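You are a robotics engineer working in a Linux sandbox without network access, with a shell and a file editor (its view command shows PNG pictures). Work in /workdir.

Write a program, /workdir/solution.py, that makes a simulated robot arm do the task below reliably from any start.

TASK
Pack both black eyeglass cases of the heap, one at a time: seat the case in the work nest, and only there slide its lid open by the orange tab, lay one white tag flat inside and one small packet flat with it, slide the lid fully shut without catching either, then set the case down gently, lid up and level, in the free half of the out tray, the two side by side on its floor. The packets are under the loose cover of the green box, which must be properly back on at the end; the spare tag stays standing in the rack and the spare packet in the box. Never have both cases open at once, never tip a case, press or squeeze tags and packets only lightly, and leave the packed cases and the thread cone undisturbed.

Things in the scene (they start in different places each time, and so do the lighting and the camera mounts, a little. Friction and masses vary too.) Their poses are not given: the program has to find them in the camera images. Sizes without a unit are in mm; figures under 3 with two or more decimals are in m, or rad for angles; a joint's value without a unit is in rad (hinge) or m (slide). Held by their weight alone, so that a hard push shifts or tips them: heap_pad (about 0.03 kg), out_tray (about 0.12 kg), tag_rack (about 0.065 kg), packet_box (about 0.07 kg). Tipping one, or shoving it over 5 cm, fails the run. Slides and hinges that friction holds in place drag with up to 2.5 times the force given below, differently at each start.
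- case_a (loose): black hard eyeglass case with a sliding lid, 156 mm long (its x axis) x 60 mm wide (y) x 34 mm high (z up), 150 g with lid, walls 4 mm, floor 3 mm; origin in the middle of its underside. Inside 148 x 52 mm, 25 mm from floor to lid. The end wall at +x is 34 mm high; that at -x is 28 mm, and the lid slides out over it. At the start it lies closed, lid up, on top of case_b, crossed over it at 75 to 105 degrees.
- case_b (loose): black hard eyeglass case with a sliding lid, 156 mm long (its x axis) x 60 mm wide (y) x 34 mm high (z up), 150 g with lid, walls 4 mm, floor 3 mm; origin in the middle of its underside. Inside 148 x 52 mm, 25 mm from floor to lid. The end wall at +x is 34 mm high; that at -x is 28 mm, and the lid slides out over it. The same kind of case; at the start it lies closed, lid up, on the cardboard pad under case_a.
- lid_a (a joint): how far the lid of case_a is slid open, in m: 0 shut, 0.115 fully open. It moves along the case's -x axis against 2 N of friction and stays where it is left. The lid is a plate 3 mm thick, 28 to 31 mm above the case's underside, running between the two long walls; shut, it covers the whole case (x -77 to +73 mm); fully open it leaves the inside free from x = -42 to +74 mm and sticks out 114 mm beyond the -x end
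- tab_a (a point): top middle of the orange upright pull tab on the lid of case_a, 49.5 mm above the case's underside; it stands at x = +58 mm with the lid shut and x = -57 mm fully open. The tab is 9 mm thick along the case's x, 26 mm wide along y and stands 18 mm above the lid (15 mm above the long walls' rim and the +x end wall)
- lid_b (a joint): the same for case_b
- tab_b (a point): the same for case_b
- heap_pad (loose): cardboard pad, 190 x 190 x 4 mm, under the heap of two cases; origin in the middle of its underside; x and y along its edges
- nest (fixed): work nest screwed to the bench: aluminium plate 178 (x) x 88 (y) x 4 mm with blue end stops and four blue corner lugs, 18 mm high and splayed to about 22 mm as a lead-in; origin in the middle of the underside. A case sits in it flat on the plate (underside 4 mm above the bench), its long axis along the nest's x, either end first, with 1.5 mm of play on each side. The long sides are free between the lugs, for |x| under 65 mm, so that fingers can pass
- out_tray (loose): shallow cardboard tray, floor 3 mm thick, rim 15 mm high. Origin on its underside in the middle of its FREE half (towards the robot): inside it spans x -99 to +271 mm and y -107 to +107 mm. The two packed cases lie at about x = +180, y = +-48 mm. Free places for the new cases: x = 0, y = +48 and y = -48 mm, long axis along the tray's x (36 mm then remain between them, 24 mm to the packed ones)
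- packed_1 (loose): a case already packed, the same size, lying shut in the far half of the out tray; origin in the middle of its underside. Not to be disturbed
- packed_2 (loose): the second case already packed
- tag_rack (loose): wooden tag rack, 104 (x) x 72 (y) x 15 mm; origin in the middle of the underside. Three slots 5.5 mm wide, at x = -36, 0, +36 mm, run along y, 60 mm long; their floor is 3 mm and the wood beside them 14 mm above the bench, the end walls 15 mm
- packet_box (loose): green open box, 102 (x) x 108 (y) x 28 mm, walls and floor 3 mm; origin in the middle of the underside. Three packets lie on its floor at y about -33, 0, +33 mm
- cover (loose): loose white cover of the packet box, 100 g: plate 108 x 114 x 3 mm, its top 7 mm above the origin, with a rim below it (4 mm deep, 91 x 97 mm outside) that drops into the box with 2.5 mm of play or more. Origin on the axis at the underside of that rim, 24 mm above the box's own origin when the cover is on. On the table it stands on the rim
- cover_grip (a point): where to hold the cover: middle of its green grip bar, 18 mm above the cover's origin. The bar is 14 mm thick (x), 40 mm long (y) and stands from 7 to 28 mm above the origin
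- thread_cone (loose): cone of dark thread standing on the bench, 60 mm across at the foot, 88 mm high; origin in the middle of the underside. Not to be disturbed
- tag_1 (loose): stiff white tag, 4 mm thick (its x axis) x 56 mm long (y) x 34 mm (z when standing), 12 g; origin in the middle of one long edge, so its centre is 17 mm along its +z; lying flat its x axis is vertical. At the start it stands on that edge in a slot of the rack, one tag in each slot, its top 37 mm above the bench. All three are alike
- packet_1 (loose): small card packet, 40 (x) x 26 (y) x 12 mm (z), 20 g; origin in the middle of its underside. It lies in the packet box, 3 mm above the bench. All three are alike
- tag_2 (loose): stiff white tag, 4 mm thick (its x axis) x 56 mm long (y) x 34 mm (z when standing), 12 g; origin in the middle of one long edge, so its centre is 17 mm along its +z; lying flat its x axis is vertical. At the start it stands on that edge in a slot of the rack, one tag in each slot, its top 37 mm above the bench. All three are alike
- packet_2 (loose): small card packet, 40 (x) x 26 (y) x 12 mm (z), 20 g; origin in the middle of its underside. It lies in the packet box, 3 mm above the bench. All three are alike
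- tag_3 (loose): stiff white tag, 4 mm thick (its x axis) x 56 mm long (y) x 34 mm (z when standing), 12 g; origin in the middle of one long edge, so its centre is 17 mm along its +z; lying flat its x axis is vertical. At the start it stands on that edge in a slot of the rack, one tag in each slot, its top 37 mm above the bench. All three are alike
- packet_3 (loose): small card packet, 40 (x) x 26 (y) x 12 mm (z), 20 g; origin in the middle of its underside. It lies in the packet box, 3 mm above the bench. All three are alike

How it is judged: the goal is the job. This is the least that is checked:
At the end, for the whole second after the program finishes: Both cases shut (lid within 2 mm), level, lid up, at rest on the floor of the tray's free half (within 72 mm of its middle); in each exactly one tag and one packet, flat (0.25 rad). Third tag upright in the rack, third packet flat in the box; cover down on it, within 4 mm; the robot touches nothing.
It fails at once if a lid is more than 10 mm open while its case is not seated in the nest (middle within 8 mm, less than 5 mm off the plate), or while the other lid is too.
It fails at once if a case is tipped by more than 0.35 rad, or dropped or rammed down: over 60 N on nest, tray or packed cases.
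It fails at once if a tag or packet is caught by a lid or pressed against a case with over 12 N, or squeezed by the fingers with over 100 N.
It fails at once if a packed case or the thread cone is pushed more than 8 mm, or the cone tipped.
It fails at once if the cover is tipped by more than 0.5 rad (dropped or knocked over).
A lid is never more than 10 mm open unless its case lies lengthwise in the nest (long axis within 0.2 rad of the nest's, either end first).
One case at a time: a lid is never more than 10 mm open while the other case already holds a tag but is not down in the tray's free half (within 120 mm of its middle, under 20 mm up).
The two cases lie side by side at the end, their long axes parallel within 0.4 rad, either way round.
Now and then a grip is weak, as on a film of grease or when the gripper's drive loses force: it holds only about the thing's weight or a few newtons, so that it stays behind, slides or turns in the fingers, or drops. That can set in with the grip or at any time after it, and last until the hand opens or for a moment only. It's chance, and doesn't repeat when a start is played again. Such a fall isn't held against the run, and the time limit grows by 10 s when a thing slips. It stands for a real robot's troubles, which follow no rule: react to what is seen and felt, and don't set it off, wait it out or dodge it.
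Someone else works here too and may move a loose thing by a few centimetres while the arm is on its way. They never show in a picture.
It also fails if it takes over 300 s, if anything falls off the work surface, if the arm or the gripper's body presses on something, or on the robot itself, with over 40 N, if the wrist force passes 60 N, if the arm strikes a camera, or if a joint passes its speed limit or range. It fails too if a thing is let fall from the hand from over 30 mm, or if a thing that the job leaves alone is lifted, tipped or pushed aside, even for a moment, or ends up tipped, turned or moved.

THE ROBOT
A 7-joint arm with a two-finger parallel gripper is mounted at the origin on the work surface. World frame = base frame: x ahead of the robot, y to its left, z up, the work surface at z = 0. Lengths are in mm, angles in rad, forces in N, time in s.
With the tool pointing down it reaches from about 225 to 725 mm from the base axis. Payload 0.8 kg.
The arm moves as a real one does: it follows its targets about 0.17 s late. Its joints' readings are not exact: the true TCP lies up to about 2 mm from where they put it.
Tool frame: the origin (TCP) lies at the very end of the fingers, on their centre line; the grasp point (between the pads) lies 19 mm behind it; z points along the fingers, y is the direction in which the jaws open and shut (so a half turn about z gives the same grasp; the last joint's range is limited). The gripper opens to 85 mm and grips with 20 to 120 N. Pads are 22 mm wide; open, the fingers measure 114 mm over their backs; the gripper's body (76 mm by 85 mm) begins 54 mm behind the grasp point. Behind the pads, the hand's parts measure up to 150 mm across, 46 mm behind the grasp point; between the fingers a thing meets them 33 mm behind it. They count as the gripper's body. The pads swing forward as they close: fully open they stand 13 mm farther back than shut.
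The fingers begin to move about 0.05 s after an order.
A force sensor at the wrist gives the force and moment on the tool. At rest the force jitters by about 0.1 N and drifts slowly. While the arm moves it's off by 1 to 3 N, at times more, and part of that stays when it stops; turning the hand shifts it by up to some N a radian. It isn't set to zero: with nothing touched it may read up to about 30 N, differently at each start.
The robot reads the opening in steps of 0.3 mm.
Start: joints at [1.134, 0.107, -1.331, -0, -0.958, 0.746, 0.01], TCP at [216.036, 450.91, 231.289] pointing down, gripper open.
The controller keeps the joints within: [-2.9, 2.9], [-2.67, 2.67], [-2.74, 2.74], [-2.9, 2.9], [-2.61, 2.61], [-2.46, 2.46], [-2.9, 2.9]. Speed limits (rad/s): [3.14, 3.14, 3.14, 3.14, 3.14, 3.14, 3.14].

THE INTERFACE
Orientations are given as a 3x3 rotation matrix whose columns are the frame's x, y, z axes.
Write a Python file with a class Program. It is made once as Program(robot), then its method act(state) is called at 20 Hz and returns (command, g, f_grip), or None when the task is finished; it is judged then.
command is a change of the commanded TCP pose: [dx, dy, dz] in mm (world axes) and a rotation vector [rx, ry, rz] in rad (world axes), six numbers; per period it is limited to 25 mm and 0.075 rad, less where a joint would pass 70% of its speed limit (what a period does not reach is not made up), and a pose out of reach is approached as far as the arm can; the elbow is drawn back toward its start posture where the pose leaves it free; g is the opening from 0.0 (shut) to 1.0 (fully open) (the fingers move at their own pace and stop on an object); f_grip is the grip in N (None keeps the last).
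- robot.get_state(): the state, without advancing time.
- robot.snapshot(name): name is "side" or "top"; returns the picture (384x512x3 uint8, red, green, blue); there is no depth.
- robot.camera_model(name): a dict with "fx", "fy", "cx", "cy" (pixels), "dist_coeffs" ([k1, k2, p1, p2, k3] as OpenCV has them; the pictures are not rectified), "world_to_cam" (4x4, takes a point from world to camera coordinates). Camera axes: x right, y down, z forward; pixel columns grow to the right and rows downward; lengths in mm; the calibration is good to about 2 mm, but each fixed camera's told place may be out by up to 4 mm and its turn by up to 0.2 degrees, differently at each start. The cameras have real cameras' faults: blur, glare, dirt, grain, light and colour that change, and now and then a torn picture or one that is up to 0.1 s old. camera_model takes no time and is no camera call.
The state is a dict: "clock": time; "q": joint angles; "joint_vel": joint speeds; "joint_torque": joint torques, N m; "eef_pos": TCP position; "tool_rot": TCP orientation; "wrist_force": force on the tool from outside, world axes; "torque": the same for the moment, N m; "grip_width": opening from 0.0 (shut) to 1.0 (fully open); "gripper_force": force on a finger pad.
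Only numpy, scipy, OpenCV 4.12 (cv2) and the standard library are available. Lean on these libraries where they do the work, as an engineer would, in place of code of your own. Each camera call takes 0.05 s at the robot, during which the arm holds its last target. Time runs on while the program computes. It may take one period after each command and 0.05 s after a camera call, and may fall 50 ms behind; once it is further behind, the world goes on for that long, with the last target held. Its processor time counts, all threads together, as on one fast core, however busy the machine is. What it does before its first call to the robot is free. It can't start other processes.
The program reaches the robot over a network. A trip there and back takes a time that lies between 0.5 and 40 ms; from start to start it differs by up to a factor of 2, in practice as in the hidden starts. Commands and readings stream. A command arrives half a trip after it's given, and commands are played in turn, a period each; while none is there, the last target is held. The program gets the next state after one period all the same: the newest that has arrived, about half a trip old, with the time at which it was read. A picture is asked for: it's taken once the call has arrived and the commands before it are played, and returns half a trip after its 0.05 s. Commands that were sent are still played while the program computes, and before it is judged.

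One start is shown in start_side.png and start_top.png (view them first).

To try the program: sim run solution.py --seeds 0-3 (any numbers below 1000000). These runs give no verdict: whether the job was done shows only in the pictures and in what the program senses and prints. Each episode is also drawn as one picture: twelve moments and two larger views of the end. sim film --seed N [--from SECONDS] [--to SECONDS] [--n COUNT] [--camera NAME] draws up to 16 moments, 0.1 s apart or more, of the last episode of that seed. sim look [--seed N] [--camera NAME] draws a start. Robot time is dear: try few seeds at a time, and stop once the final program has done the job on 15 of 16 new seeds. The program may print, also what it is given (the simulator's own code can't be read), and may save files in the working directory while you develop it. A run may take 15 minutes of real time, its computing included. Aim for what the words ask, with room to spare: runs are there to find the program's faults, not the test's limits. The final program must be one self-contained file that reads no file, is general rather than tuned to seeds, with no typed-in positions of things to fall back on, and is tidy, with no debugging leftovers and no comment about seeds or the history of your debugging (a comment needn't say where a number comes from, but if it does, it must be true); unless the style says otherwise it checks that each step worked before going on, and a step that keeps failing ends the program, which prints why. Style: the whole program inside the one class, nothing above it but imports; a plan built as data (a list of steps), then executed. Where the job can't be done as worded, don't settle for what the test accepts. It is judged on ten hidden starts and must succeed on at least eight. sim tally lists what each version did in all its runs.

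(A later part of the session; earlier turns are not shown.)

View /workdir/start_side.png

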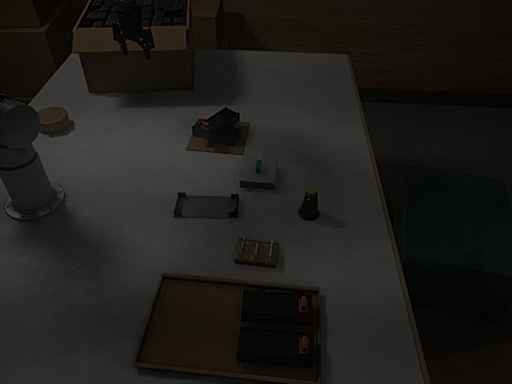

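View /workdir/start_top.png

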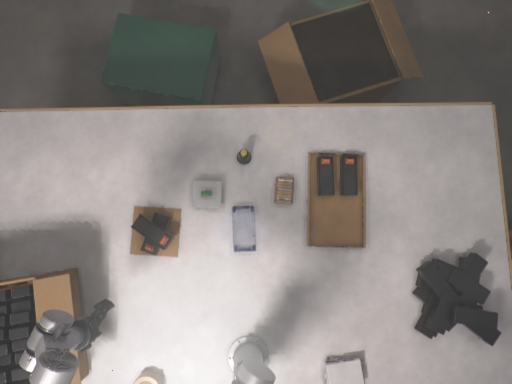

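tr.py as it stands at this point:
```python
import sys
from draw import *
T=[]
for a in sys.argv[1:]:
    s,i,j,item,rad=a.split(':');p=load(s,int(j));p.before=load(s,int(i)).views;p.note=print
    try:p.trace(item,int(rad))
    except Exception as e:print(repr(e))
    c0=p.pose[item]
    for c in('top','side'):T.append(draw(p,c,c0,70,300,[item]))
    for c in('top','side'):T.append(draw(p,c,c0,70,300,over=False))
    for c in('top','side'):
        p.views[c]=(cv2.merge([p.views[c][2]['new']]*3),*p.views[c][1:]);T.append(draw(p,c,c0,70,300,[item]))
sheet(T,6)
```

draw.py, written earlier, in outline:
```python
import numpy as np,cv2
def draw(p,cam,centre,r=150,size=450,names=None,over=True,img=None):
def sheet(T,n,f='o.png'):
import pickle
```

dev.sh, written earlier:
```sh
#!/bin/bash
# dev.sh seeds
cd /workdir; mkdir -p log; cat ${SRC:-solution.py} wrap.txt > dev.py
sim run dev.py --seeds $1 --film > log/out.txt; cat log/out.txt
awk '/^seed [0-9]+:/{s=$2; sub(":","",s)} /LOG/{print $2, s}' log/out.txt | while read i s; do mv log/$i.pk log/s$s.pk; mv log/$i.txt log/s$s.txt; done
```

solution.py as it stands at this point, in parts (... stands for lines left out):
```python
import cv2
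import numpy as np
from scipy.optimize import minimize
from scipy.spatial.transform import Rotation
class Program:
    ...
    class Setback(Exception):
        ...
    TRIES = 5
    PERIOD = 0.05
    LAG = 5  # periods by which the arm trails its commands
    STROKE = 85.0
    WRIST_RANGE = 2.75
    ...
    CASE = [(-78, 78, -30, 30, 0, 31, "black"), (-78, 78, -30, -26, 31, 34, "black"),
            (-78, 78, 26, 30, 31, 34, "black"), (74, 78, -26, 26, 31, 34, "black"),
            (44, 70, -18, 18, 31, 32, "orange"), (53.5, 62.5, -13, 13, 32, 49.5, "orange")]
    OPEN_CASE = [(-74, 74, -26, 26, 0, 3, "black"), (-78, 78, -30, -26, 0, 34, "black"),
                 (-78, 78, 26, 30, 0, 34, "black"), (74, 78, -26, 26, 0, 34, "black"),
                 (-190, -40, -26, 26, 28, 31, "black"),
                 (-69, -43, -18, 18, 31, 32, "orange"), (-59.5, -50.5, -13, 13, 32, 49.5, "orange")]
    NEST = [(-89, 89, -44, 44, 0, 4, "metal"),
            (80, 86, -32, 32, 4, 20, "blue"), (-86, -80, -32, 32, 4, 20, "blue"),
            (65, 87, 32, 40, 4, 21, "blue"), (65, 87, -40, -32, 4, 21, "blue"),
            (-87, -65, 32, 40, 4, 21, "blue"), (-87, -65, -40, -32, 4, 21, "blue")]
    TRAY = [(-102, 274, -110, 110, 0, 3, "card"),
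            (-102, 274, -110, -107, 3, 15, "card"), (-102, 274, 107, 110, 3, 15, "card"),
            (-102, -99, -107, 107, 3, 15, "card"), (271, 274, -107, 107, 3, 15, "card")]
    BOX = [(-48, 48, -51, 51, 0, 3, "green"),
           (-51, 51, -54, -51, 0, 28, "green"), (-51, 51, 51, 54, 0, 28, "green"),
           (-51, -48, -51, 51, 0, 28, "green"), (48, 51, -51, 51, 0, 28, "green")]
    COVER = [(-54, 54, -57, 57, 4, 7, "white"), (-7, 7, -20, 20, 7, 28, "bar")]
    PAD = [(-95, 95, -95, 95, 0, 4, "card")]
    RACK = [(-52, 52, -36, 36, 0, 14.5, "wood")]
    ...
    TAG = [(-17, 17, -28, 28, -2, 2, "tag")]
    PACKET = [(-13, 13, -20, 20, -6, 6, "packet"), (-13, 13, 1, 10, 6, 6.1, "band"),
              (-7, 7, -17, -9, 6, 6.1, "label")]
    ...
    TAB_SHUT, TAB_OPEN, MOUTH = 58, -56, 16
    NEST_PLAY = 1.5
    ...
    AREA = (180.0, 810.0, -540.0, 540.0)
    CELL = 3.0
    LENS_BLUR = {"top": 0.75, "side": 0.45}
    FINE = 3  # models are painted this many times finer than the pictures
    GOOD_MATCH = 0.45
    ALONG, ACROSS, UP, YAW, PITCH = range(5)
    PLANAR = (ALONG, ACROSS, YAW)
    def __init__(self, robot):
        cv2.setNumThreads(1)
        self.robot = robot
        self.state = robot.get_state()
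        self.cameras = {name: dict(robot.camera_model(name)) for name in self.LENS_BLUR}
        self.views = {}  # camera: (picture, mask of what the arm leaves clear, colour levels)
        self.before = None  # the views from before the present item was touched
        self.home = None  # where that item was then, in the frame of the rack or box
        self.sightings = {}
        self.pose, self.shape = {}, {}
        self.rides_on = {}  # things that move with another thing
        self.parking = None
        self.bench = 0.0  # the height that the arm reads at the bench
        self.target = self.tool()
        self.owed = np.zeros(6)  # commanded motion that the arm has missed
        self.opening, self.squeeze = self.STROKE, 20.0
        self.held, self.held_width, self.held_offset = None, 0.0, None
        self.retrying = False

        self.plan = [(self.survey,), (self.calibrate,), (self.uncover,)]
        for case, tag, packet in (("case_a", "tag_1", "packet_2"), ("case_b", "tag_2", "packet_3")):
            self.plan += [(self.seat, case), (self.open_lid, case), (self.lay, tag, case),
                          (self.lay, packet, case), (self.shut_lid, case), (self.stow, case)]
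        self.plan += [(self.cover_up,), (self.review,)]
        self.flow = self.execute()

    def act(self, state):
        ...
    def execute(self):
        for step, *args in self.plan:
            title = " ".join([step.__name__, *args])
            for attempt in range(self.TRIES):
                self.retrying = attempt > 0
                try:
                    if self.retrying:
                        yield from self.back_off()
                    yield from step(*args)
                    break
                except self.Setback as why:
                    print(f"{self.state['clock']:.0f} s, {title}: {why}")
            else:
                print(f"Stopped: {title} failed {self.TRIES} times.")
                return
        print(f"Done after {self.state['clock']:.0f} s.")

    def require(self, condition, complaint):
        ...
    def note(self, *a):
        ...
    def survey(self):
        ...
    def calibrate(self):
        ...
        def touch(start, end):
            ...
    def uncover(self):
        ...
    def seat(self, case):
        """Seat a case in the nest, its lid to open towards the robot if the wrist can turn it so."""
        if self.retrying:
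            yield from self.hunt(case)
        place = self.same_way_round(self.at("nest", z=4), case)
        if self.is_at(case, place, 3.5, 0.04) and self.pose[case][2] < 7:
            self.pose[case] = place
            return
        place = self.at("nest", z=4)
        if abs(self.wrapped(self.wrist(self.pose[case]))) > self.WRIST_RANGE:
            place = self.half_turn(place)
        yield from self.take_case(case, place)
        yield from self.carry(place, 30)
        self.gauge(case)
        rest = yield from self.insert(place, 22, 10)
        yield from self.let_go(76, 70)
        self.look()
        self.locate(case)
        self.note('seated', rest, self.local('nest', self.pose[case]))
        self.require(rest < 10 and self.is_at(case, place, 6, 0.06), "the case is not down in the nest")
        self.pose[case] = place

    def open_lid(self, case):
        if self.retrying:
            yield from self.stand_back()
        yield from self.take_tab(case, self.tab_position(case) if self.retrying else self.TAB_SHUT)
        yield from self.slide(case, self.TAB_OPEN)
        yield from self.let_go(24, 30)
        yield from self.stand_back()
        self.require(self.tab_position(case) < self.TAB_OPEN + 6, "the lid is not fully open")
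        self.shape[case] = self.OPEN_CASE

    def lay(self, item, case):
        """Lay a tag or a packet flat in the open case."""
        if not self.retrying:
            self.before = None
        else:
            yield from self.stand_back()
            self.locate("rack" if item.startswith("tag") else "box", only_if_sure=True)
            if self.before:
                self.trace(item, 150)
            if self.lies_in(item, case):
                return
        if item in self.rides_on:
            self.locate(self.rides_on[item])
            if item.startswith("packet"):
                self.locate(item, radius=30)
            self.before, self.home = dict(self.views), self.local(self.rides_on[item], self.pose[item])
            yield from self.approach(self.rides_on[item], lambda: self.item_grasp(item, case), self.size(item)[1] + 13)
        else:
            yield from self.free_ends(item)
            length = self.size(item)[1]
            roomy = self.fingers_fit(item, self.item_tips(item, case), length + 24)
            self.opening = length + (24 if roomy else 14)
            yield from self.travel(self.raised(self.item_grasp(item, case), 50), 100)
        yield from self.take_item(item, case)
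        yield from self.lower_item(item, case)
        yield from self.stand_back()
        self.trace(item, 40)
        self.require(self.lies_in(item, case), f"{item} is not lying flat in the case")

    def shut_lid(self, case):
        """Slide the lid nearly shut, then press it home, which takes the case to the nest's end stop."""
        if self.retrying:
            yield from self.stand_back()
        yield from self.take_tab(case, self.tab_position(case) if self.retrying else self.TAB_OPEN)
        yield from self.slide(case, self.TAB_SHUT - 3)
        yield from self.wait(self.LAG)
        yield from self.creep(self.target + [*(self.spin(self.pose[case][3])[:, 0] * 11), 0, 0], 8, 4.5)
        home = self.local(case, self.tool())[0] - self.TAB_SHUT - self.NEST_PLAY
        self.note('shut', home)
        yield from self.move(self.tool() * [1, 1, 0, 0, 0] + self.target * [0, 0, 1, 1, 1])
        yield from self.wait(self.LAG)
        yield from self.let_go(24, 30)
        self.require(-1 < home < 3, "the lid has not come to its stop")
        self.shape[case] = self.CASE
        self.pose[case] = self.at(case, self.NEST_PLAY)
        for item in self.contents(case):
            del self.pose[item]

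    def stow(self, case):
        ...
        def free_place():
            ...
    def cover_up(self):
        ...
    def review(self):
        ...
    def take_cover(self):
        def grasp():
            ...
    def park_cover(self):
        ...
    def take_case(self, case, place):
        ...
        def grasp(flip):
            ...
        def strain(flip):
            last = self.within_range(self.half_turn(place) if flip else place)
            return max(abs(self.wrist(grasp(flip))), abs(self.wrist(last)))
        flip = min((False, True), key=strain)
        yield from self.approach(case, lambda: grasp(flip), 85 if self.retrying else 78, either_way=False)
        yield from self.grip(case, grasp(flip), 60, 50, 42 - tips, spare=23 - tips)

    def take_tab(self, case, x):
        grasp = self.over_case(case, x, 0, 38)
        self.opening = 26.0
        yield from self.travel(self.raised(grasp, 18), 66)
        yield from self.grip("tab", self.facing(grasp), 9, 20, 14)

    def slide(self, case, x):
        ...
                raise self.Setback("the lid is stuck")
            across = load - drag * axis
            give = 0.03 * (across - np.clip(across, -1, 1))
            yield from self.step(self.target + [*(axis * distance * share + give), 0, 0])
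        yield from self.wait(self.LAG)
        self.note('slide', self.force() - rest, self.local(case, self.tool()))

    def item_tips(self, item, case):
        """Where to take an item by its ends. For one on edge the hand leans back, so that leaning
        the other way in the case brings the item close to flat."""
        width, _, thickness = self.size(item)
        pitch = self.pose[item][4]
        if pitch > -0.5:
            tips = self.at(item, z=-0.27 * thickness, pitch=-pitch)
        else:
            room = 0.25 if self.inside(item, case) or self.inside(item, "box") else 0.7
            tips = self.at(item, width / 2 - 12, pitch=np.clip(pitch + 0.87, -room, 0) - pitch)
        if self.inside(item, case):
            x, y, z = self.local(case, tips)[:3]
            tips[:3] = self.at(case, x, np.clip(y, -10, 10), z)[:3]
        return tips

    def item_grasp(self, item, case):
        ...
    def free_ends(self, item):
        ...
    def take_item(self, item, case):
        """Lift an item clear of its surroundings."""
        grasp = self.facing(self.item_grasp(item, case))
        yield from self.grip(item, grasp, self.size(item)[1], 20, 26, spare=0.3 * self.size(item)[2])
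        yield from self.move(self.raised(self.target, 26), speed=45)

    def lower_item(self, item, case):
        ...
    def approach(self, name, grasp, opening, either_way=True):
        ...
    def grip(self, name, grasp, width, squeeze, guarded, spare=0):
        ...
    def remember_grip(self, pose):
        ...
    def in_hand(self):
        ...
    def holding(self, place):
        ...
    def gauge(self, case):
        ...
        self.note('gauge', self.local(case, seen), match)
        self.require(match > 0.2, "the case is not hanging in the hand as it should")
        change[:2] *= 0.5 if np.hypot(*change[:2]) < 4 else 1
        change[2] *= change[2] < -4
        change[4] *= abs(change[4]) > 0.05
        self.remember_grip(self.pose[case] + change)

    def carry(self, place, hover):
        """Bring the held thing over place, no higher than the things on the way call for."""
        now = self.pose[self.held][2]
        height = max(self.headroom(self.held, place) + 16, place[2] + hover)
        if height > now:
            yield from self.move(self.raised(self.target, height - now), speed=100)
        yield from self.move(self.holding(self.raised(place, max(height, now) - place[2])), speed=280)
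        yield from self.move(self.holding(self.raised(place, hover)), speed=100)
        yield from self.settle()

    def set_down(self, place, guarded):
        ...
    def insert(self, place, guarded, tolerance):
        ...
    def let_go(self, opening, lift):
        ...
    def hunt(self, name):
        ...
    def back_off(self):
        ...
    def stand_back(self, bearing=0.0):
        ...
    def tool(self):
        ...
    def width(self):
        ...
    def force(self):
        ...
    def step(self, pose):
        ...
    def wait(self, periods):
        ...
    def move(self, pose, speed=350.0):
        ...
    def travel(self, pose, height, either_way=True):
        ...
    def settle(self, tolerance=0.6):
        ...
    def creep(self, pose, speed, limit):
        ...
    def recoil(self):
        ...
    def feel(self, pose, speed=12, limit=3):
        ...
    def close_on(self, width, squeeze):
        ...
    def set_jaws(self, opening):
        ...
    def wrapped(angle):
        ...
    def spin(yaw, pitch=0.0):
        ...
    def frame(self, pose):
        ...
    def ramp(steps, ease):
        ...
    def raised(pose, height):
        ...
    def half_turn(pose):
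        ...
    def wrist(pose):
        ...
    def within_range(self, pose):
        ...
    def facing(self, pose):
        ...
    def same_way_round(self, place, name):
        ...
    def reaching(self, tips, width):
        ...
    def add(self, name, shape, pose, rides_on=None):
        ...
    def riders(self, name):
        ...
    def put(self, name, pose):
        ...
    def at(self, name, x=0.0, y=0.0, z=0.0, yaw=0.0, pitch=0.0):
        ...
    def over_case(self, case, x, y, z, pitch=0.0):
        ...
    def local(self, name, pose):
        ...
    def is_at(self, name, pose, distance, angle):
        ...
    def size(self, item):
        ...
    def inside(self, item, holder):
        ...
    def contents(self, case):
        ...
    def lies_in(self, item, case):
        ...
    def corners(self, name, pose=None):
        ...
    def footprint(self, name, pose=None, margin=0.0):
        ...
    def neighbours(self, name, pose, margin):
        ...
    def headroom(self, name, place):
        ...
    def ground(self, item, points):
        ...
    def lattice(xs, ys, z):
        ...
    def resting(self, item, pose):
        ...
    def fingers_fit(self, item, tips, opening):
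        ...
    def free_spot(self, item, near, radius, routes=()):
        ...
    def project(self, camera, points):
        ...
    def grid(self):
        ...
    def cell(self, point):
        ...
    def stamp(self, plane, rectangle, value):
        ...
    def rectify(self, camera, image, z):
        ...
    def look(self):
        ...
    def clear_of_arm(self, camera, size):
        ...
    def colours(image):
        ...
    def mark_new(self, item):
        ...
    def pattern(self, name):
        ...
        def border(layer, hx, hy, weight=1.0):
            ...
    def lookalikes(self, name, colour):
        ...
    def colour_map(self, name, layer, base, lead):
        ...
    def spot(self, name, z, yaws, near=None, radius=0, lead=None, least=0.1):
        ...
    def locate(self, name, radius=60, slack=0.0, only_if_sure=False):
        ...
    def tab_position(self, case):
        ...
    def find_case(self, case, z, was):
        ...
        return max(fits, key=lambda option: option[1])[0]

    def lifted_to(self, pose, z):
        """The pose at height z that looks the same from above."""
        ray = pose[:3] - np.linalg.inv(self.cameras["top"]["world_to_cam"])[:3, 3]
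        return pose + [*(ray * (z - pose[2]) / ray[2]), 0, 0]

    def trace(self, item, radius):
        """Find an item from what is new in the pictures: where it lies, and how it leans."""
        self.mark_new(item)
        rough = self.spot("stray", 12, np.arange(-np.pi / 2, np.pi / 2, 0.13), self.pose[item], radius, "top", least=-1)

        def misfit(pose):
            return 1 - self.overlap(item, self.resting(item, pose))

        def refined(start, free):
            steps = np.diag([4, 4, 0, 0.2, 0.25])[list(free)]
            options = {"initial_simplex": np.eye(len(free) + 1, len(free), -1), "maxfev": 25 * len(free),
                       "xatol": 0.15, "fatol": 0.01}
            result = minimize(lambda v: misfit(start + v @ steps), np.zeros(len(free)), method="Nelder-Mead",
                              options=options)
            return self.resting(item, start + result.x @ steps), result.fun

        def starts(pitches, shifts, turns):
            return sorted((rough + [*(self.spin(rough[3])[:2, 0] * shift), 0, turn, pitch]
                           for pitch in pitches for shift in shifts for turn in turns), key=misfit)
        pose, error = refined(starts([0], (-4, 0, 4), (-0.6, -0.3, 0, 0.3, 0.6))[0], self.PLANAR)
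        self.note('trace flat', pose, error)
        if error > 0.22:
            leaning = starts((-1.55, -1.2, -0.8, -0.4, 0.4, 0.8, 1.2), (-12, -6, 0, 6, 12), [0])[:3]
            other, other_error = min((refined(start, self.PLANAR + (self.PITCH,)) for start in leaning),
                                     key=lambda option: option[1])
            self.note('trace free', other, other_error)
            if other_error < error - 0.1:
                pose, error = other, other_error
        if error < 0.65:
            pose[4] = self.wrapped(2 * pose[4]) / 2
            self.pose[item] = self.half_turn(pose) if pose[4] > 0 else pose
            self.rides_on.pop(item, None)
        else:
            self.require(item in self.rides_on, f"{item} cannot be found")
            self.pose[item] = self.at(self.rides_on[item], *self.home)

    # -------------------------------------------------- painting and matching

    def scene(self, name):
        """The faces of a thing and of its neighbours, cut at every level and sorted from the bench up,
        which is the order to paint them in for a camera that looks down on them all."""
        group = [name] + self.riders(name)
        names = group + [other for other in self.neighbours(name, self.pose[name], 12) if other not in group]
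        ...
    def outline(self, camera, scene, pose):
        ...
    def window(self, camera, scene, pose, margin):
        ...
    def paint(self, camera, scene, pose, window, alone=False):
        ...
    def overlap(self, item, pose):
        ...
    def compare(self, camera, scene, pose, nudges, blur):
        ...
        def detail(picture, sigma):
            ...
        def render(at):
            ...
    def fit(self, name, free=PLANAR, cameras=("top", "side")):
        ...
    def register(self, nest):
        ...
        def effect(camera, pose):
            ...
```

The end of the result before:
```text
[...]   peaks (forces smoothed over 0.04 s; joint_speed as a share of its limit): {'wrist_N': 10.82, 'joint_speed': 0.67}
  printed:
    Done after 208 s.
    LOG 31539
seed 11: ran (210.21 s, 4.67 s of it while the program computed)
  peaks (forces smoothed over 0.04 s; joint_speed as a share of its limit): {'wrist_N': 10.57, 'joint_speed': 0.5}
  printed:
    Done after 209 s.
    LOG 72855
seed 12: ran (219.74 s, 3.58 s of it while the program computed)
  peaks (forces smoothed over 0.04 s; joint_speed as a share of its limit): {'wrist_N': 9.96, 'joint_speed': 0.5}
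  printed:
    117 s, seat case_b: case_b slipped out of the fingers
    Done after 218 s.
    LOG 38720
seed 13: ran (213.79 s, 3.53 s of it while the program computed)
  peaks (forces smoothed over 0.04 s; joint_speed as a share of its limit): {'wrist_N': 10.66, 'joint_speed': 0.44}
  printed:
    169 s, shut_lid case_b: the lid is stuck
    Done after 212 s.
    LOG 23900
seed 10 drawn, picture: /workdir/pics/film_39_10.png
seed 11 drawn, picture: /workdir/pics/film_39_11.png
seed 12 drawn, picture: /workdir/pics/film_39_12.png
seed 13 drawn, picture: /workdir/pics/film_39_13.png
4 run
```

```bash
cd /workdir; awk '$1>160 && $1<182' log/s13.txt | grep -v spot| cut -c1-200; grep -h -E ' shut ' log/s1[0-3].txt; python3 - <<'E'
import pickle,numpy as np
np.set_printoptions(precision=2,suppress=True,linewidth=170)
for s,a,b in(('13',166.5,169.3),('13',19.9,21.4)):
  L=pickle.load(open(f'/workdir/log/s{s}/L.pk','rb'))
  for st,t,o in L[::2 if a>100 else 1]:
    if a<st['clock']<b: print('%.2f'%st['clock'],t,st['eef_pos'],st['wrist_force'],'%.1f %.1f'%(st['grip_width']*85,st['gripper_force']))
for s in ('10','11','12','13'):
  L=pickle.load(open(f'/workdir/log/s{s}/L.pk','rb'))
  F=np.array([l[0]['wrist_force'] for l in L]);d=np.linalg.norm(F-np.median(F,0),axis=1)
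  print(s,[(round(L[i][0]['clock'],1),round(float(d[i])),round(L[i][0]['grip_width']*85)) for i in range(1,len(d)-1) if d[i]>9 and d[i]>=max(d[max(i-8,0):i+8])])
E
sim tally | tail -2
```

```text
161.5 lower False [15.91 -0.19  9.92  1.57  0.  ]
164.6 LOOK 21
164.6 trace flat [488.18 -15.44  17.    -1.2    0.  ] 0.07
168.2 grip 8.21 20.98 [-1.51 -0.31  0.16 -0.    0.  ]
172.0 LOOK 22
175.3 grip 8.21 20.84 [ 1.26  0.15  0.35 -0.    0.  ]
178.0 slide [ 1.81 -1.25 -0.48] [55.12  0.47 38.25  1.57  0.  ]
179.8 shut 1.12
91.4 shut 0.71
175.5 shut 0.82
91.8 shut 0.80
175.9 shut 0.37
91.7 shut 0.69
185.2 shut 0.80
92.2 shut 0.54
179.8 shut 1.12
166.60 [559.37  -5.4   50.18  -1.43   0.  ] [560.35  -5.39  58.32] [-2.32 21.06  6.07] 26.0 0.0
166.70 [559.37  -5.4   46.91  -1.43   0.  ] [560.64  -5.42  55.44] [-1.84 21.49  5.87] 26.0 0.0
166.80 [559.37  -5.4   43.64  -1.43   0.  ] [559.64  -5.41  51.31] [-2.07 21.55  5.28] 26.0 0.0
166.90 [559.37  -5.4   42.    -1.43   0.  ] [559.36  -5.41  47.71] [-2.11 21.42  5.88] 26.0 0.0
167.00 [559.37  -5.4   42.    -1.43   0.  ] [559.24  -5.41  44.53] [-1.96 21.65  5.63] 26.0 0.0
167.10 [559.37  -5.4   42.    -1.43   0.  ] [558.75  -5.41  42.71] [-1.64 21.33  5.45] 26.0 0.0
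167.20 [559.37  -5.4   42.    -1.43   0.  ] [559.3   -5.42  42.63] [-1.89 21.71  5.97] 26.0 0.0
167.30 [559.37  -5.4   42.    -1.43   0.  ] [559.37  -5.41  42.57] [-1.56 21.44  5.85] 18.3 0.0
167.40 [559.37  -5.4   42.    -1.43   0.  ] [558.16  -5.62  42.44] [-3.97 21.45  7.48] 15.1 0.9
167.50 [559.37  -5.4   42.    -1.43   0.  ] [556.87  -5.81  42.4 ] [-6.3  20.87  9.9 ] 12.0 1.8
167.60 [559.37  -5.4   42.    -1.43   0.  ] [556.48  -5.86  42.4 ] [-6.73 20.8  10.13] 9.0 2.4
167.70 [559.37  -5.4   42.    -1.43   0.  ] [557.24  -5.78  42.46] [-6.88 21.23 10.89] 8.2 20.8
167.80 [559.37  -5.4   42.    -1.43   0.  ] [557.66  -5.73  42.43] [-6.77 20.92 11.35] 8.2 20.9
167.90 [559.37  -5.4   42.    -1.43   0.  ] [557.69  -5.72  42.42] [-6.89 20.97 11.76] 8.2 20.9
168.00 [559.37  -5.4   42.    -1.43   0.  ] [557.73  -5.72  42.42] [-6.88 21.05 11.91] 8.2 21.0
168.10 [559.37  -5.4   42.    -1.43   0.  ] [557.8   -5.71  42.41] [-6.6  21.24 11.72] 8.2 21.0
168.20 [559.34  -5.4   42.    -1.43   0.  ] [557.85  -5.71  42.41] [-6.8  21.   11.85] 8.2 21.0
168.30 [558.59  -5.51  42.    -1.43   0.  ] [557.9   -5.7   42.41] [-7.01 21.03 11.81] 8.2 21.0
168.40 [556.12  -5.85  42.    -1.43   0.  ] [558.03  -5.68  42.41] [-6.89 21.25 12.02] 8.2 21.0
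168.50 [551.96  -6.43  42.01  -1.43   0.  ] [558.18  -5.67  42.36] [-6.08 21.14 12.56] 8.2 21.1
168.60 [547.1   -7.11  42.    -1.43   0.  ] [558.15  -5.69  42.36] [-3.61 21.92 10.59] 8.2 20.8
168.70 [542.22  -7.79  41.88  -1.43   0.  ] [557.3   -6.02  42.37] [ 0.39 22.01  8.29] 8.2 20.6
168.80 [547.33  -7.49  42.19  -1.43   0.  ] [554.88  -6.86  42.86] [ 3.78 22.43  6.93] 8.2 20.5
168.90 [554.88  -6.86  42.61  -1.43   0.  ] [549.48  -7.4   43.78] [ 0.65 21.55  6.78] 8.2 20.3
169.00 [554.88  -6.86  42.61  -1.43   0.  ] [547.33  -7.5   42.02] [-2.61 21.41  6.63] 14.2 0.0
169.10 [554.88  -6.86  42.61  -1.43   0.  ] [548.19  -7.71  39.75] [-1.78 21.35  5.03] 20.3 0.0
169.20 [554.88  -6.86  42.61  -1.43   0.  ] [551.62  -7.54  41.56] [-1.13 21.74  6.18] 20.3 0.0
19.93 [ 640.48 -152.56   33.73    1.64    0.  ] [ 640.54 -152.64   34.26] [-2.1  21.23  5.94] 18.1 0.0
19.98 [ 640.48 -152.56   33.73    1.64    0.  ] [ 640.49 -152.63   34.08] [-2.18 21.46  6.18] 16.4 0.0
20.02 [ 640.48 -152.56   33.73    1.64    0.  ] [ 640.43 -152.63   33.94] [-2.69 21.64  5.98] 15.1 0.0
20.07 [ 640.48 -152.56   33.73    1.64    0.  ] [ 640.53 -152.65   33.99] [-2.18 21.63  5.45] 13.7 9.4
20.12 [ 640.48 -152.56   33.73    1.64    0.  ] [ 640.52 -152.63   34.  ] [-2.09 21.53  6.64] 13.4 21.8
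20.18 [ 640.48 -152.56   33.73    1.64    0.  ] [ 640.52 -152.63   34.  ] [-2.   21.3   5.98] 13.4 21.7
20.23 [ 640.48 -152.56   33.73    1.64    0.  ] [ 640.52 -152.63   34.  ] [-2.35 21.48  6.48] 13.4 21.8
20.27 [ 640.48 -152.56   33.73    1.64    0.  ] [ 640.52 -152.63   34.  ] [-2.18 21.48  6.27] 13.4 21.7
20.32 [ 640.48 -152.56   33.73    1.64    0.  ] [ 640.52 -152.63   34.  ] [-2.17 21.31  6.25] 13.4 21.7
20.38 [ 640.48 -152.56   33.73    1.64    0.  ] [ 640.52 -152.63   34.  ] [-2.01 21.44  6.29] 13.4 21.7
20.43 [ 640.48 -152.56   33.73    1.64    0.  ] [ 640.81 -152.76   34.29] [-1.63 20.98  5.35] 12.9 42.6
20.48 [ 640.48 -152.56   33.73    1.64    0.  ] [ 640.62 -152.71   34.1 ] [-1.92 21.15  6.25] 12.9 42.6
20.52 [ 640.48 -152.56   33.73    1.64    0.  ] [ 640.54 -152.66   34.07] [-1.66 21.24  7.16] 12.9 42.9
20.57 [ 640.48 -152.56   33.73    1.64    0.  ] [ 640.52 -152.66   34.08] [-1.39 21.14  6.44] 12.9 42.8
20.62 [ 640.48 -152.56   34.58    1.64    0.  ] [ 640.51 -152.66   34.08] [-1.62 21.03  6.18] 12.9 42.7
20.68 [ 640.48 -152.56   38.99    1.64    0.  ] [ 640.49 -152.65   34.07] [-1.56 21.01  6.4 ] 12.9 42.8
20.73 [ 640.48 -152.56   43.73    1.64    0.  ] [ 640.45 -152.64   34.08] [-1.38 21.    6.68] 12.9 42.8
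20.77 [ 640.48 -152.56   48.47    1.64    0.  ] [ 640.29 -152.6    34.07] [-1.56 21.07  6.36] 12.9 42.8
20.82 [ 640.48 -152.56   52.88    1.64    0.  ] [ 639.18 -152.31   34.17] [-1.48 21.13  5.06] 12.9 42.7
20.88 [ 640.48 -152.56   53.73    1.64    0.  ] [ 637.07 -151.77   35.33] [-2.15 21.97  3.66] 12.9 42.5
20.93 [ 640.41 -152.56   53.73    1.64    0.  ] [ 636.3  -151.6    38.62] [-1.96 21.78  3.8 ] 12.9 42.5
20.98 [ 639.77 -152.65   53.73    1.64    0.  ] [ 637.66 -151.99   43.81] [-2.09 21.53  4.32] 12.9 42.5
21.02 [ 638.04 -152.88   53.73    1.64    0.  ] [ 640.22 -152.63   49.12] [-1.57 20.78  5.32] 12.9 42.6
21.07 [ 634.81 -153.31   53.73    1.64    0.  ] [ 641.71 -152.99   52.65] [-1.   21.6   5.81] 12.9 42.6
21.12 [ 629.75 -153.98   53.73    1.64    0.  ] [ 641.09 -152.95   53.81] [-1.63 21.23  5.43] 12.9 42.6
21.18 [ 622.74 -154.91   53.74    1.64    0.  ] [ 639.34 -152.88   53.85] [-1.22 21.7   4.56] 12.9 42.6
21.23 [ 613.78 -156.1    53.74    1.64    0.  ] [ 636.77 -153.     53.87] [-1.72 21.54  4.73] 12.9 42.6
21.27 [ 603.06 -157.52   53.74    1.64    0.  ] [ 633.54 -153.47   53.98] [-0.71 21.64  4.34] 12.9 42.6
21.32 [ 590.9  -159.13   53.74    1.64    0.  ] [ 628.64 -154.15   54.11] [-0.82 21.75  4.52] 12.9 42.6
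21.38 [ 577.75 -160.87   53.75    1.64    0.  ] [ 621.94 -155.08   54.31] [-1.87 21.07  5.11] 12.9 42.6
10 [(6.6, 10, 0), (87.3, 12, 8), (171.3, 11, 8)]
11 [(6.8, 10, 0), (87.6, 11, 8), (99.0, 10, 59)]
12 [(6.9, 10, 0), (87.5, 10, 8), (99.2, 12, 59), (126.6, 11, 59), (139.2, 11, 8), (185.4, 9, 8)]
13 [(6.8, 10, 0), (127.3, 11, 8), (179.8, 9, 8), (186.9, 10, 59)]
version 12, dev.py: 4 runs, on seeds 10-13; peak wrist force 11 N, highest fall 12 mm, largest shift of a thing to be left alone 3 mm
The program as it stands hasn't run.
```

```bash
cd /workdir; grep -h ' slide' log/s1[0-3].txt; python3 - <<'E'
s=open('solution.py').read()
def rep(a,b):
    global s
    assert s.count(a)==1,(s.count(a),a)
    s=s.replace(a,b)
rep('''        yield from self.take_tab(case, self.tab_position(case) if self.retrying else self.TAB_SHUT)
        yield from self.slide(case, self.TAB_OPEN)
        yield from self.let_go(24, 30)
''','''        yield from self.slide(case, self.tab_position(case) if self.retrying else self.TAB_SHUT, self.TAB_OPEN)
        self.tab_left_at = self.local(case, self.tool())[0]
        yield from self.let_go(24, 30)
''')
rep('''        yield from self.take_tab(case, self.tab_position(case) if self.retrying else self.TAB_OPEN)
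        yield from self.slide(case, self.TAB_SHUT - 3)
''','''        yield from self.slide(case, self.tab_position(case) if self.retrying else self.tab_left_at, self.TAB_SHUT - 3)
''')
a=s.index('    def take_tab(');b=s.index('    def item_tips')
s=s[:a]+'''    def slide(self, case, start, end):
        """Grip the tab and draw it along the case, yielding to forces across the lid's track."""
        grasp = self.over_case(case, start, 0, 38)
        self.opening = 26.0
        yield from self.travel(self.raised(grasp, 18), 66)
        yield from self.wait(self.LAG)
        rest = self.force()
        yield from self.grip("tab", self.facing(grasp), 9, 20, 14)
        axis = self.spin(self.pose[case][3])[:, 0]
        shares = np.diff(self.ramp(int(abs(end - start) / 45 / self.PERIOD) + 4, 0.15))
        for share in [*shares, *[0] * 20]:
            load = self.force() - rest
            drag = load @ axis
            if abs(drag) > 9.5:
                yield from self.recoil()
                raise self.Setback("the lid is stuck")
            across = load - drag * axis
            give = 0.03 * (across - np.clip(across, -1, 1))
            yield from self.step(self.target + [*(axis * (end - start) * share + give), 0, 0])
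            if not share and abs(self.local(case, self.tool())[0] - end) < 0.6:
                break
        self.note('slide', self.force() - rest, self.local(case, self.tool()))

'''+s[b:]
rep("        self.parking = None\n","        self.parking = self.tab_left_at = None\n")
rep('''        if height > now:
            yield from self.move(self.raised(self.target, height - now), speed=100)
''','''        if height > now:
            yield from self.lift(height - now)
''')
rep('''        yield from self.move(self.raised(self.target, 26), speed=45)
''','''        yield from self.lift(26)
''')
rep('''    def carry(self''','''    def lift(self, height):
        """Rise slowly at first: the joints do not break loose together, which swings the hand aside."""
        top = self.raised(self.target, height)
        for _ in range(int(min(height, 8) / 0.6)):
            yield from self.step(self.raised(self.target, 0.6))
        yield from self.move(top, speed=100)

    def carry(self''')
open('solution.py','w').write(s)
E
echo "{'cover':[None,3.9],'case_a':[None,2.2],'packet_2':[0.95],'tag_2':[4.6]}" > inject.txt; ./dev.sh 14-15; for s in 14 15; do grep -E 'INJECT|FAIL|trace|felt|insert|lower|seated|locate box|locate rack|slide|shut' log/s$s.txt | cut -c1-230; echo; done
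```

```text
49.0 slide [ 4.75 -1.66 -0.17] [-56.    -0.23  38.16   1.57   0.  ]
89.6 slide [-4.72  0.69 -4.1 ] [54.67  0.16 40.02  1.57  0.  ]
131.0 slide [ 4.45 -1.65 -0.68] [-56.03  -0.02  38.19  -1.57   0.  ]
173.6 slide [-4.86  0.73 -3.42] [55.04  0.17 39.8   1.57 -0.  ]
48.6 slide [ 4.8  -0.78 -0.34] [-56.12  -0.18  38.25   1.57   0.  ]
90.0 slide [-5.22 -0.23 -3.89] [54.62  0.03 40.09  1.57  0.  ]
131.9 slide [ 3.13 -0.43  1.41] [-55.84  -0.09  37.96   1.57   0.  ]
174.3 slide [-2.2   0.04 -2.72] [54.75 -0.06 38.8   1.57  0.  ]
48.4 slide [ 4.08 -0.97 -0.8 ] [-56.09   0.04  38.22  -1.57   0.  ]
89.8 slide [-4.75  0.41 -3.36] [54.69  0.12 39.57 -1.57  0.  ]
141.7 slide [-3.97  0.64 -3.39] [-55.72  -0.21  39.7    1.57   0.  ]
183.4 slide [ 5.44 -2.26  2.87] [54.79  0.48 37.77  1.57  0.  ]
49.2 slide [ 3.03 -0.51  0.05] [-55.88  -0.17  38.1   -1.57   0.  ]
90.5 slide [-3.06 -0.24 -3.  ] [54.82  0.28 39.13 -1.57  0.  ]
129.8 slide [-4.52 -0.33 -3.62] [-51.6   -0.27  40.16   1.57   0.  ]
178.0 slide [ 1.81 -1.25 -0.48] [55.12  0.47 38.25  1.57  0.  ]
seed 14: ran (125.68 s, 2.64 s of it while the program computed)
  peaks (forces smoothed over 0.04 s; joint_speed as a share of its limit): {'wrist_N': 19.08, 'joint_speed': 0.52}
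  printed:
    74 s, lay packet_2 case_a: packet_2 slipped out of the fingers
    97 s, shut_lid case_a: the lid is stuck
    104 s, shut_lid case_a: the lid is stuck
    111 s, shut_lid case_a: the lid is stuck
    118 s, shut_lid case_a: the lid is stuck
    124 s, shut_lid case_a: the lid is stuck
    Stopped: shut_lid case_a failed 5 times.
    LOG 60229
seed 15: ran (278.86 s, 4.9 s of it while the program computed)
  peaks (forces smoothed over 0.04 s; joint_speed as a share of its limit): {'wrist_N': 10.96, 'joint_speed': 0.46}
  printed:
    77 s, lay packet_2 case_a: packet_2 slipped out of the fingers
    114 s, stow case_a: case_a slipped out of the fingers
    171 s, lay tag_2 case_b: tag_2 slipped out of the fingers
    223 s, cover_up: cover slipped out of the fingers
    257 s, cover_up: the cover does not drop into the box
    Done after 277 s.
    LOG 20992
seed 14 drawn, picture: /workdir/pics/film_41_14.png
seed 15 drawn, picture: /workdir/pics/film_41_15.png
2 run
26.4 locate box [-0.43 -0.15  0.   -0.    0.  ] 0.60
37.7 insert 0 0 0.75
39.5 seated 0.75 [-0.3  -0.31  4.    0.01  0.  ]
46.3 slide [ 3.83 -1.55 -1.94] [-55.4   -0.07  38.41   1.57   0.  ]
49.1 locate rack [-0.12  0.06  0.    0.    0.  ] 0.66
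52.6 locate rack [-0.01  0.16  0.   -0.01  0.  ] 0.67
63.6 lower False [15.7  -1.44 13.34 -1.57  0.35]
66.8 trace flat [489.84 -10.29   9.    -1.66   0.  ] 0.01
66.8 locate box [-0.23  0.05  0.    0.    0.  ] 0.68
69.5 locate box [-0.18  0.52  0.   -0.    0.  ] 0.66
73.3 INJECT packet_2 [ 642.35 -140.74   20.26   -1.49    0.  ]
77.1 locate box [-0.56  0.1   0.    0.    0.  ] 0.52
77.1 trace flat [ 645.65 -133.21    9.      1.64    0.  ] 0.42
77.1 trace free [ 647.18 -143.28   16.57    1.6    -1.46] 0.36
88.7 lower False [14.38  0.58  9.97 -1.57  0.  ]
91.7 trace flat [488.88  -1.79  17.    -1.27   0.  ] 0.19

26.7 locate box [-0.15 -0.3   0.    0.02  0.  ] 0.69
40.8 insert 0 0 0.30
42.6 seated 0.30 [-0.37 -0.67  4.   -0.01  0.  ]
49.4 slide [ 3.   -0.82 -1.12] [-55.67   0.    38.28   1.57   0.  ]
52.2 locate rack [-0.03 -0.02  0.    0.    0.  ] 0.77
55.8 locate rack [ 0.16  0.05  0.   -0.    0.  ] 0.75
66.6 lower False [15.57  1.33 13.18  1.57  0.36]
69.8 trace flat [512.98  -3.68   9.    -1.63   0.  ] 0.01
69.8 locate box [-0.43  0.28  0.   -0.01  0.  ] 0.74
72.7 locate box [-0.17  0.42  0.    0.    0.  ] 0.75
76.4 INJECT packet_2 [647.83 149.53  20.23   1.52   0.  ]
80.3 locate box [-0.79 -0.37  0.   -0.    0.  ] 0.67
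80.3 trace flat [654.01 145.58   9.     1.61   0.  ] 0.66
80.3 trace free [652.88 149.15  16.     1.59   0.71] 0.60
80.3 locate box [0.61 0.25 0.   0.   0.  ] 0.72
83.7 locate box [-0.39  0.47  0.   -0.    0.  ] 0.74
92.5 lower False [14.92  1.04  9.91  1.57  0.  ]
95.6 trace flat [511.45  -4.68  17.     1.41   0.  ] 0.06
101.8 slide [-3.02  0.12 -2.17] [54.44  0.09 39.88  1.57  0.  ]
103.6 shut 0.65
113.4 INJECT case_a [498.69 -77.35  69.68  -0.06   0.  ]
147.7 insert 0 0 0.28
149.5 seated 0.28 [-1.54 -0.77  4.    0.    0.  ]
156.4 slide [ 4.75 -1.52 -1.47] [-55.7   -0.09  38.17   1.57   0.  ]
159.2 locate rack [-1.5   0.37  0.    0.01  0.  ] 0.63
162.8 locate rack [ 0.15  0.22  0.   -0.    0.  ] 0.66
170.2 INJECT tag_2 [514.09  -3.56  84.42   1.49   0.35]
173.6 locate rack [-1.87  0.92  0.   -0.03  0.  ] 0.39
173.6 trace flat [514.8    1.35   9.     1.61   0.  ] 0.01
173.6 locate box [-1.25 -0.06  0.   -0.01  0.  ] 0.72
176.4 locate box [-0.18  0.23  0.    0.    0.  ] 0.68
185.2 lower False [16.34  4.22  9.96  1.57  0.  ]
188.4 trace flat [513.74  -0.81  17.    -1.59   0.  ] 0.05
194.5 slide [-4.06  1.   -3.09] [54.54  0.24 40.12  1.57  0.  ]
196.4 shut 0.69
222.1 locate box [-1.13 -0.28  0.    0.01  0.  ] 0.71
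222.6 INJECT cover [555.23 129.82  63.43   1.5    0.  ]
231.9 felt [np.float64(43.00351418739016)] [552.23 139.72  15.     0.04   0.  ]
243.3 locate box [ 1.07 -0.13  0.    0.01  0.  ] 0.72
245.8 insert 0 0 4.90
247.4 insert 0 3 4.22
248.6 insert 0 -3 7.12
250.1 insert 3 0 5.37
251.2 insert -3 0 7.99
269.2 locate box [0.17 0.93 0.   0.01 0.  ] 0.71
272.9 insert 0 0 0.28
```

```bash
cd /workdir; grep -B4 -E 'trace flat' log/s14.txt log/s15.txt| grep LOOK; python3 tr.py 14:8:10:packet_2:150 14:8:11:packet_2:40 15:8:10:packet_2:150 15:10:12:packet_2:40  | grep trace
```

View /workdir/o.png

```text
log/s14.txt-66.8 LOOK 8
log/s14.txt-77.1 LOOK 10
log/s14.txt-91.7 LOOK 11
log/s15.txt-69.8 LOOK 8
log/s15.txt-80.3 LOOK 10
log/s15.txt-95.6 LOOK 12
log/s15.txt-173.6 LOOK 23
log/s15.txt-188.4 LOOK 25
trace flat [ 646.22 -133.12    9.      1.64    0.  ] 0.42468947172164917
trace free [ 647.54 -143.19   16.58    1.58   -1.46] 0.362018883228302
trace flat [489.27  -1.31  17.    -1.22   0.  ] 0.19293159246444702
trace flat [652.41 142.65   9.     1.55   0.  ] 0.6585577726364136
trace free [652.78 148.82  16.02   1.59   0.71] 0.6052006483078003
trace flat [511.27  -4.64  17.     1.43   0.  ] 0.058892905712127686
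```

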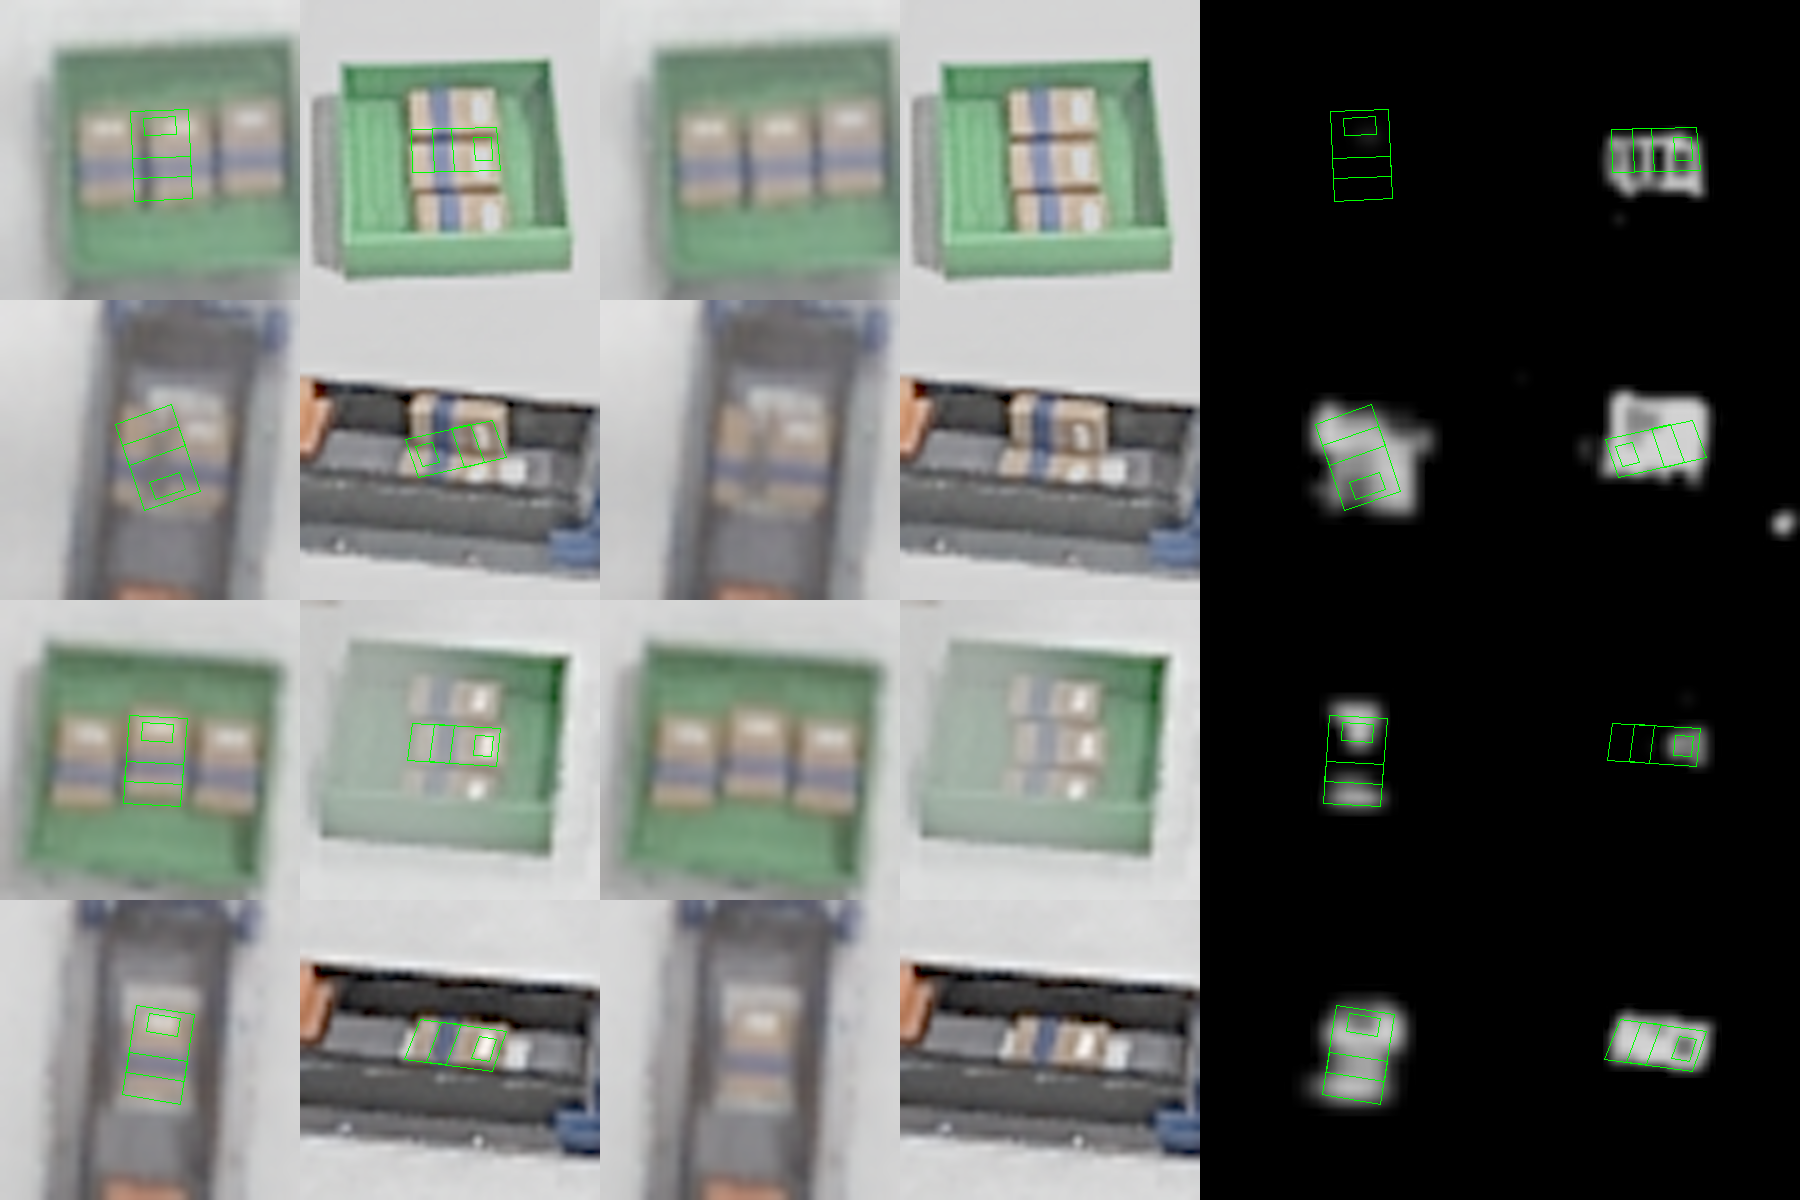

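```bash
cd /workdir; python3 - <<'E'
s=open('solution.py').read()
def rep(a,b):
    global s
    assert s.count(a)==1,(s.count(a),a)
    s=s.replace(a,b)
a=s.index("        if not self.retrying:\n            self.before = None");b=s.index("            yield from self.approach(self.rides_on[item]")
s=s[:a]+'''        holder = "rack" if item.startswith("tag") else "box"
        if not self.retrying:
            self.before = None
        elif self.before:
            yield from self.stand_back()
            yield from self.recover(item, holder)
            if self.lies_in(item, case):
                return
        else:
            yield from self.stand_back()
        if item in self.rides_on:
            self.locate(holder)
            if holder == "box":
                self.locate(item, radius=30)
            self.before = dict(self.views)
            self.home = self.pose[item], self.local(holder, self.pose[item])
'''+s[b:]
rep('''        if not self.retrying:
            self.before = None
        elif self.before:
            yield from self.stand_back()
            yield from self.recover(item, holder)
            if self.lies_in(item, case):
                return
        else:
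            yield from self.stand_back()
''','''        if self.retrying:
            yield from self.stand_back()
            if self.before and not self.stayed_home(item, holder):
                self.trace(item, 150)
            if self.lies_in(item, case):
                return
        else:
            self.before = None
''')
rep("self.approach(self.rides_on[item], lambda","self.approach(holder, lambda")
rep("self.home = None  # where that item was then, in the frame of the rack or box","self.home = None  # where that item was then: on the bench, and within its rack or box")
a=s.index("        if error < 0.65:");b=s.index("    # -------------------------------------------------- painting")
s=s[:a]+'''        self.require(error < 0.65, f"{item} cannot be found")
        pose[4] = self.wrapped(2 * pose[4]) / 2
        self.pose[item] = self.half_turn(pose) if pose[4] > 0 else pose
        if item.startswith("packet") and not pose[4]:
            fits = []
            for self.pose[item] in (pose, self.half_turn(pose)):
                fits.append(self.fit(item))
            fitted, match = max(fits, key=lambda option: option[1])
            self.note('packet fit', fitted, match)
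            self.pose[item] = fitted if match > 0.6 else pose

'''+s[b:]
rep('''    def trace(self''','''    def stayed_home(self, item, holder):
        """Whether an item's place in its rack or box still looks from above as it did with the item in it."""
        if item not in self.rides_on:
            return False
        last_seen = self.pose[item]
        self.pose[item] = self.at(holder, *self.home[1])
        self.locate(holder, only_if_sure=True)
        half_x, half_y = (7, 24) if holder == "rack" else (11, 21)

        def patch(views, pose, margin):
            xs, ys = (np.arange(-half - margin, half + margin + 1, 1.5) for half in (half_x, half_y))
            points = pose[:3] + self.lattice(xs, ys, 6) @ self.spin(pose[3]).T
            pixels = np.float32(self.project("top", points).reshape(len(xs), len(ys), 2))
            return cv2.remap(views["top"][0], pixels, None, cv2.INTER_LINEAR)
        likeness = cv2.matchTemplate(patch(self.views, self.pose[item], 4.5), patch(self.before, self.home[0], 0),
                                     cv2.TM_CCOEFF_NORMED).max()
        self.note('home', likeness)
        if likeness < 0.8:
            self.pose[item] = last_seen
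            del self.rides_on[item]
        return item in self.rides_on

    def trace(self''')
rep('''        self.trace(item, 40)
''','''        self.rides_on.pop(item, None)
        self.trace(item, 40)
''')
open('solution.py','w').write(s)
E
cat > h.py <<'E'
from draw import *
import re,glob
R={}
for s in ['3','4','6','7','8','9','10','11','12','13','14','15']:
    txt=open(f'log/s{s}.txt').read().split('\n');looks=[];cur=None
    for l in txt:
        if 'LOOK' in l:cur=int(l.split()[-1])
        if 'spot tab ' in l or ('spot tab_' in l) or 'trace flat' in l: looks.append(cur)
    looks=sorted(set(looks))
    for i,j in zip(looks,looks[1:]):
        a=load(s,i)
        for item in [n for n in a.pose if n in a.rides_on and n.startswith(('tag','packet'))]:
            b=load(s,j)
            if item not in b.pose or 'case' in str(b.held) or j-i>3:continue
            h=a.rides_on[item];gone=np.linalg.norm((b.pose[item]-a.pose[item])[:3])>5
            if np.hypot(*b.local(h,a.pose[item])[:2])>50: continue
            b.before=a.views;b.home=a.pose[item],a.local(h,a.pose[item]);b.rides_on[item]=h;b.locate=lambda *a,**k:0
            b.note=lambda t,x:R.setdefault((h,bool(gone)),[]).append((round(float(x),2),s,j));b.stayed_home(item,h)
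for k,v in R.items():v.sort();print(k,len(v),v[:5],v[-5:])
E
python3 h.py;  python3 tr.py 15:10:12:packet_2:40 3:8:10:packet_2:40 3:19:21:packet_3:40 13:19:21:packet_3:40| grep -E 'trace|fit'
```

```text
('rack', True) 24 [(-0.13, '11', 8), (-0.12, '4', 23), (-0.07, '4', 24), (-0.04, '10', 8), (0.02, '4', 10)] [(0.87, '7', 8), (0.88, '3', 8), (0.91, '15', 8), (0.92, '14', 8), (0.93, '15', 23)]
('rack', False) 99 [(0.4, '4', 24), (0.72, '9', 8), (0.76, '13', 8), (0.78, '4', 26), (0.8, '13', 19)] [(1.0, '7', 12), (1.0, '7', 12), (1.0, '7', 23), (1.0, '8', 10), (1.0, '8', 21)]
('box', False) 126 [(0.21, '14', 13), (0.4, '14', 11), (0.69, '14', 15), (0.91, '11', 8), (0.96, '11', 8)] [(1.0, '7', 21), (1.0, '7', 21), (1.0, '7', 23), (1.0, '8', 19), (1.0, '8', 19)]
('box', True) 25 [(0.1, '9', 21), (0.12, '13', 10), (0.16, '9', 10), (0.17, '3', 21), (0.22, '13', 21)] [(0.46, '15', 12), (0.5, '8', 10), (0.56, '14', 11), (0.92, '14', 10), (0.98, '15', 10)]
trace flat [511.27  -4.64  17.     1.43   0.  ] 0.058892905712127686
packet fit [511.89  -2.99  17.     1.49   0.  ] 0.8314755771020301
trace flat [504.09  -7.94  17.    -1.67   0.  ] 0.14251476526260376
packet fit [505.64  -4.98  17.     1.47   0.  ] 0.7807191090632418
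trace flat [503.05  -7.    17.     1.39   0.  ] 0.12771373987197876
packet fit [504.77  -4.31  17.     1.47   0.  ] 0.7774572137212211
trace flat [488.09 -15.17  17.    -1.21   0.  ] 0.06672018766403198
packet fit [487.39 -14.    17.     1.74   0.  ] 0.8214329815621183
```

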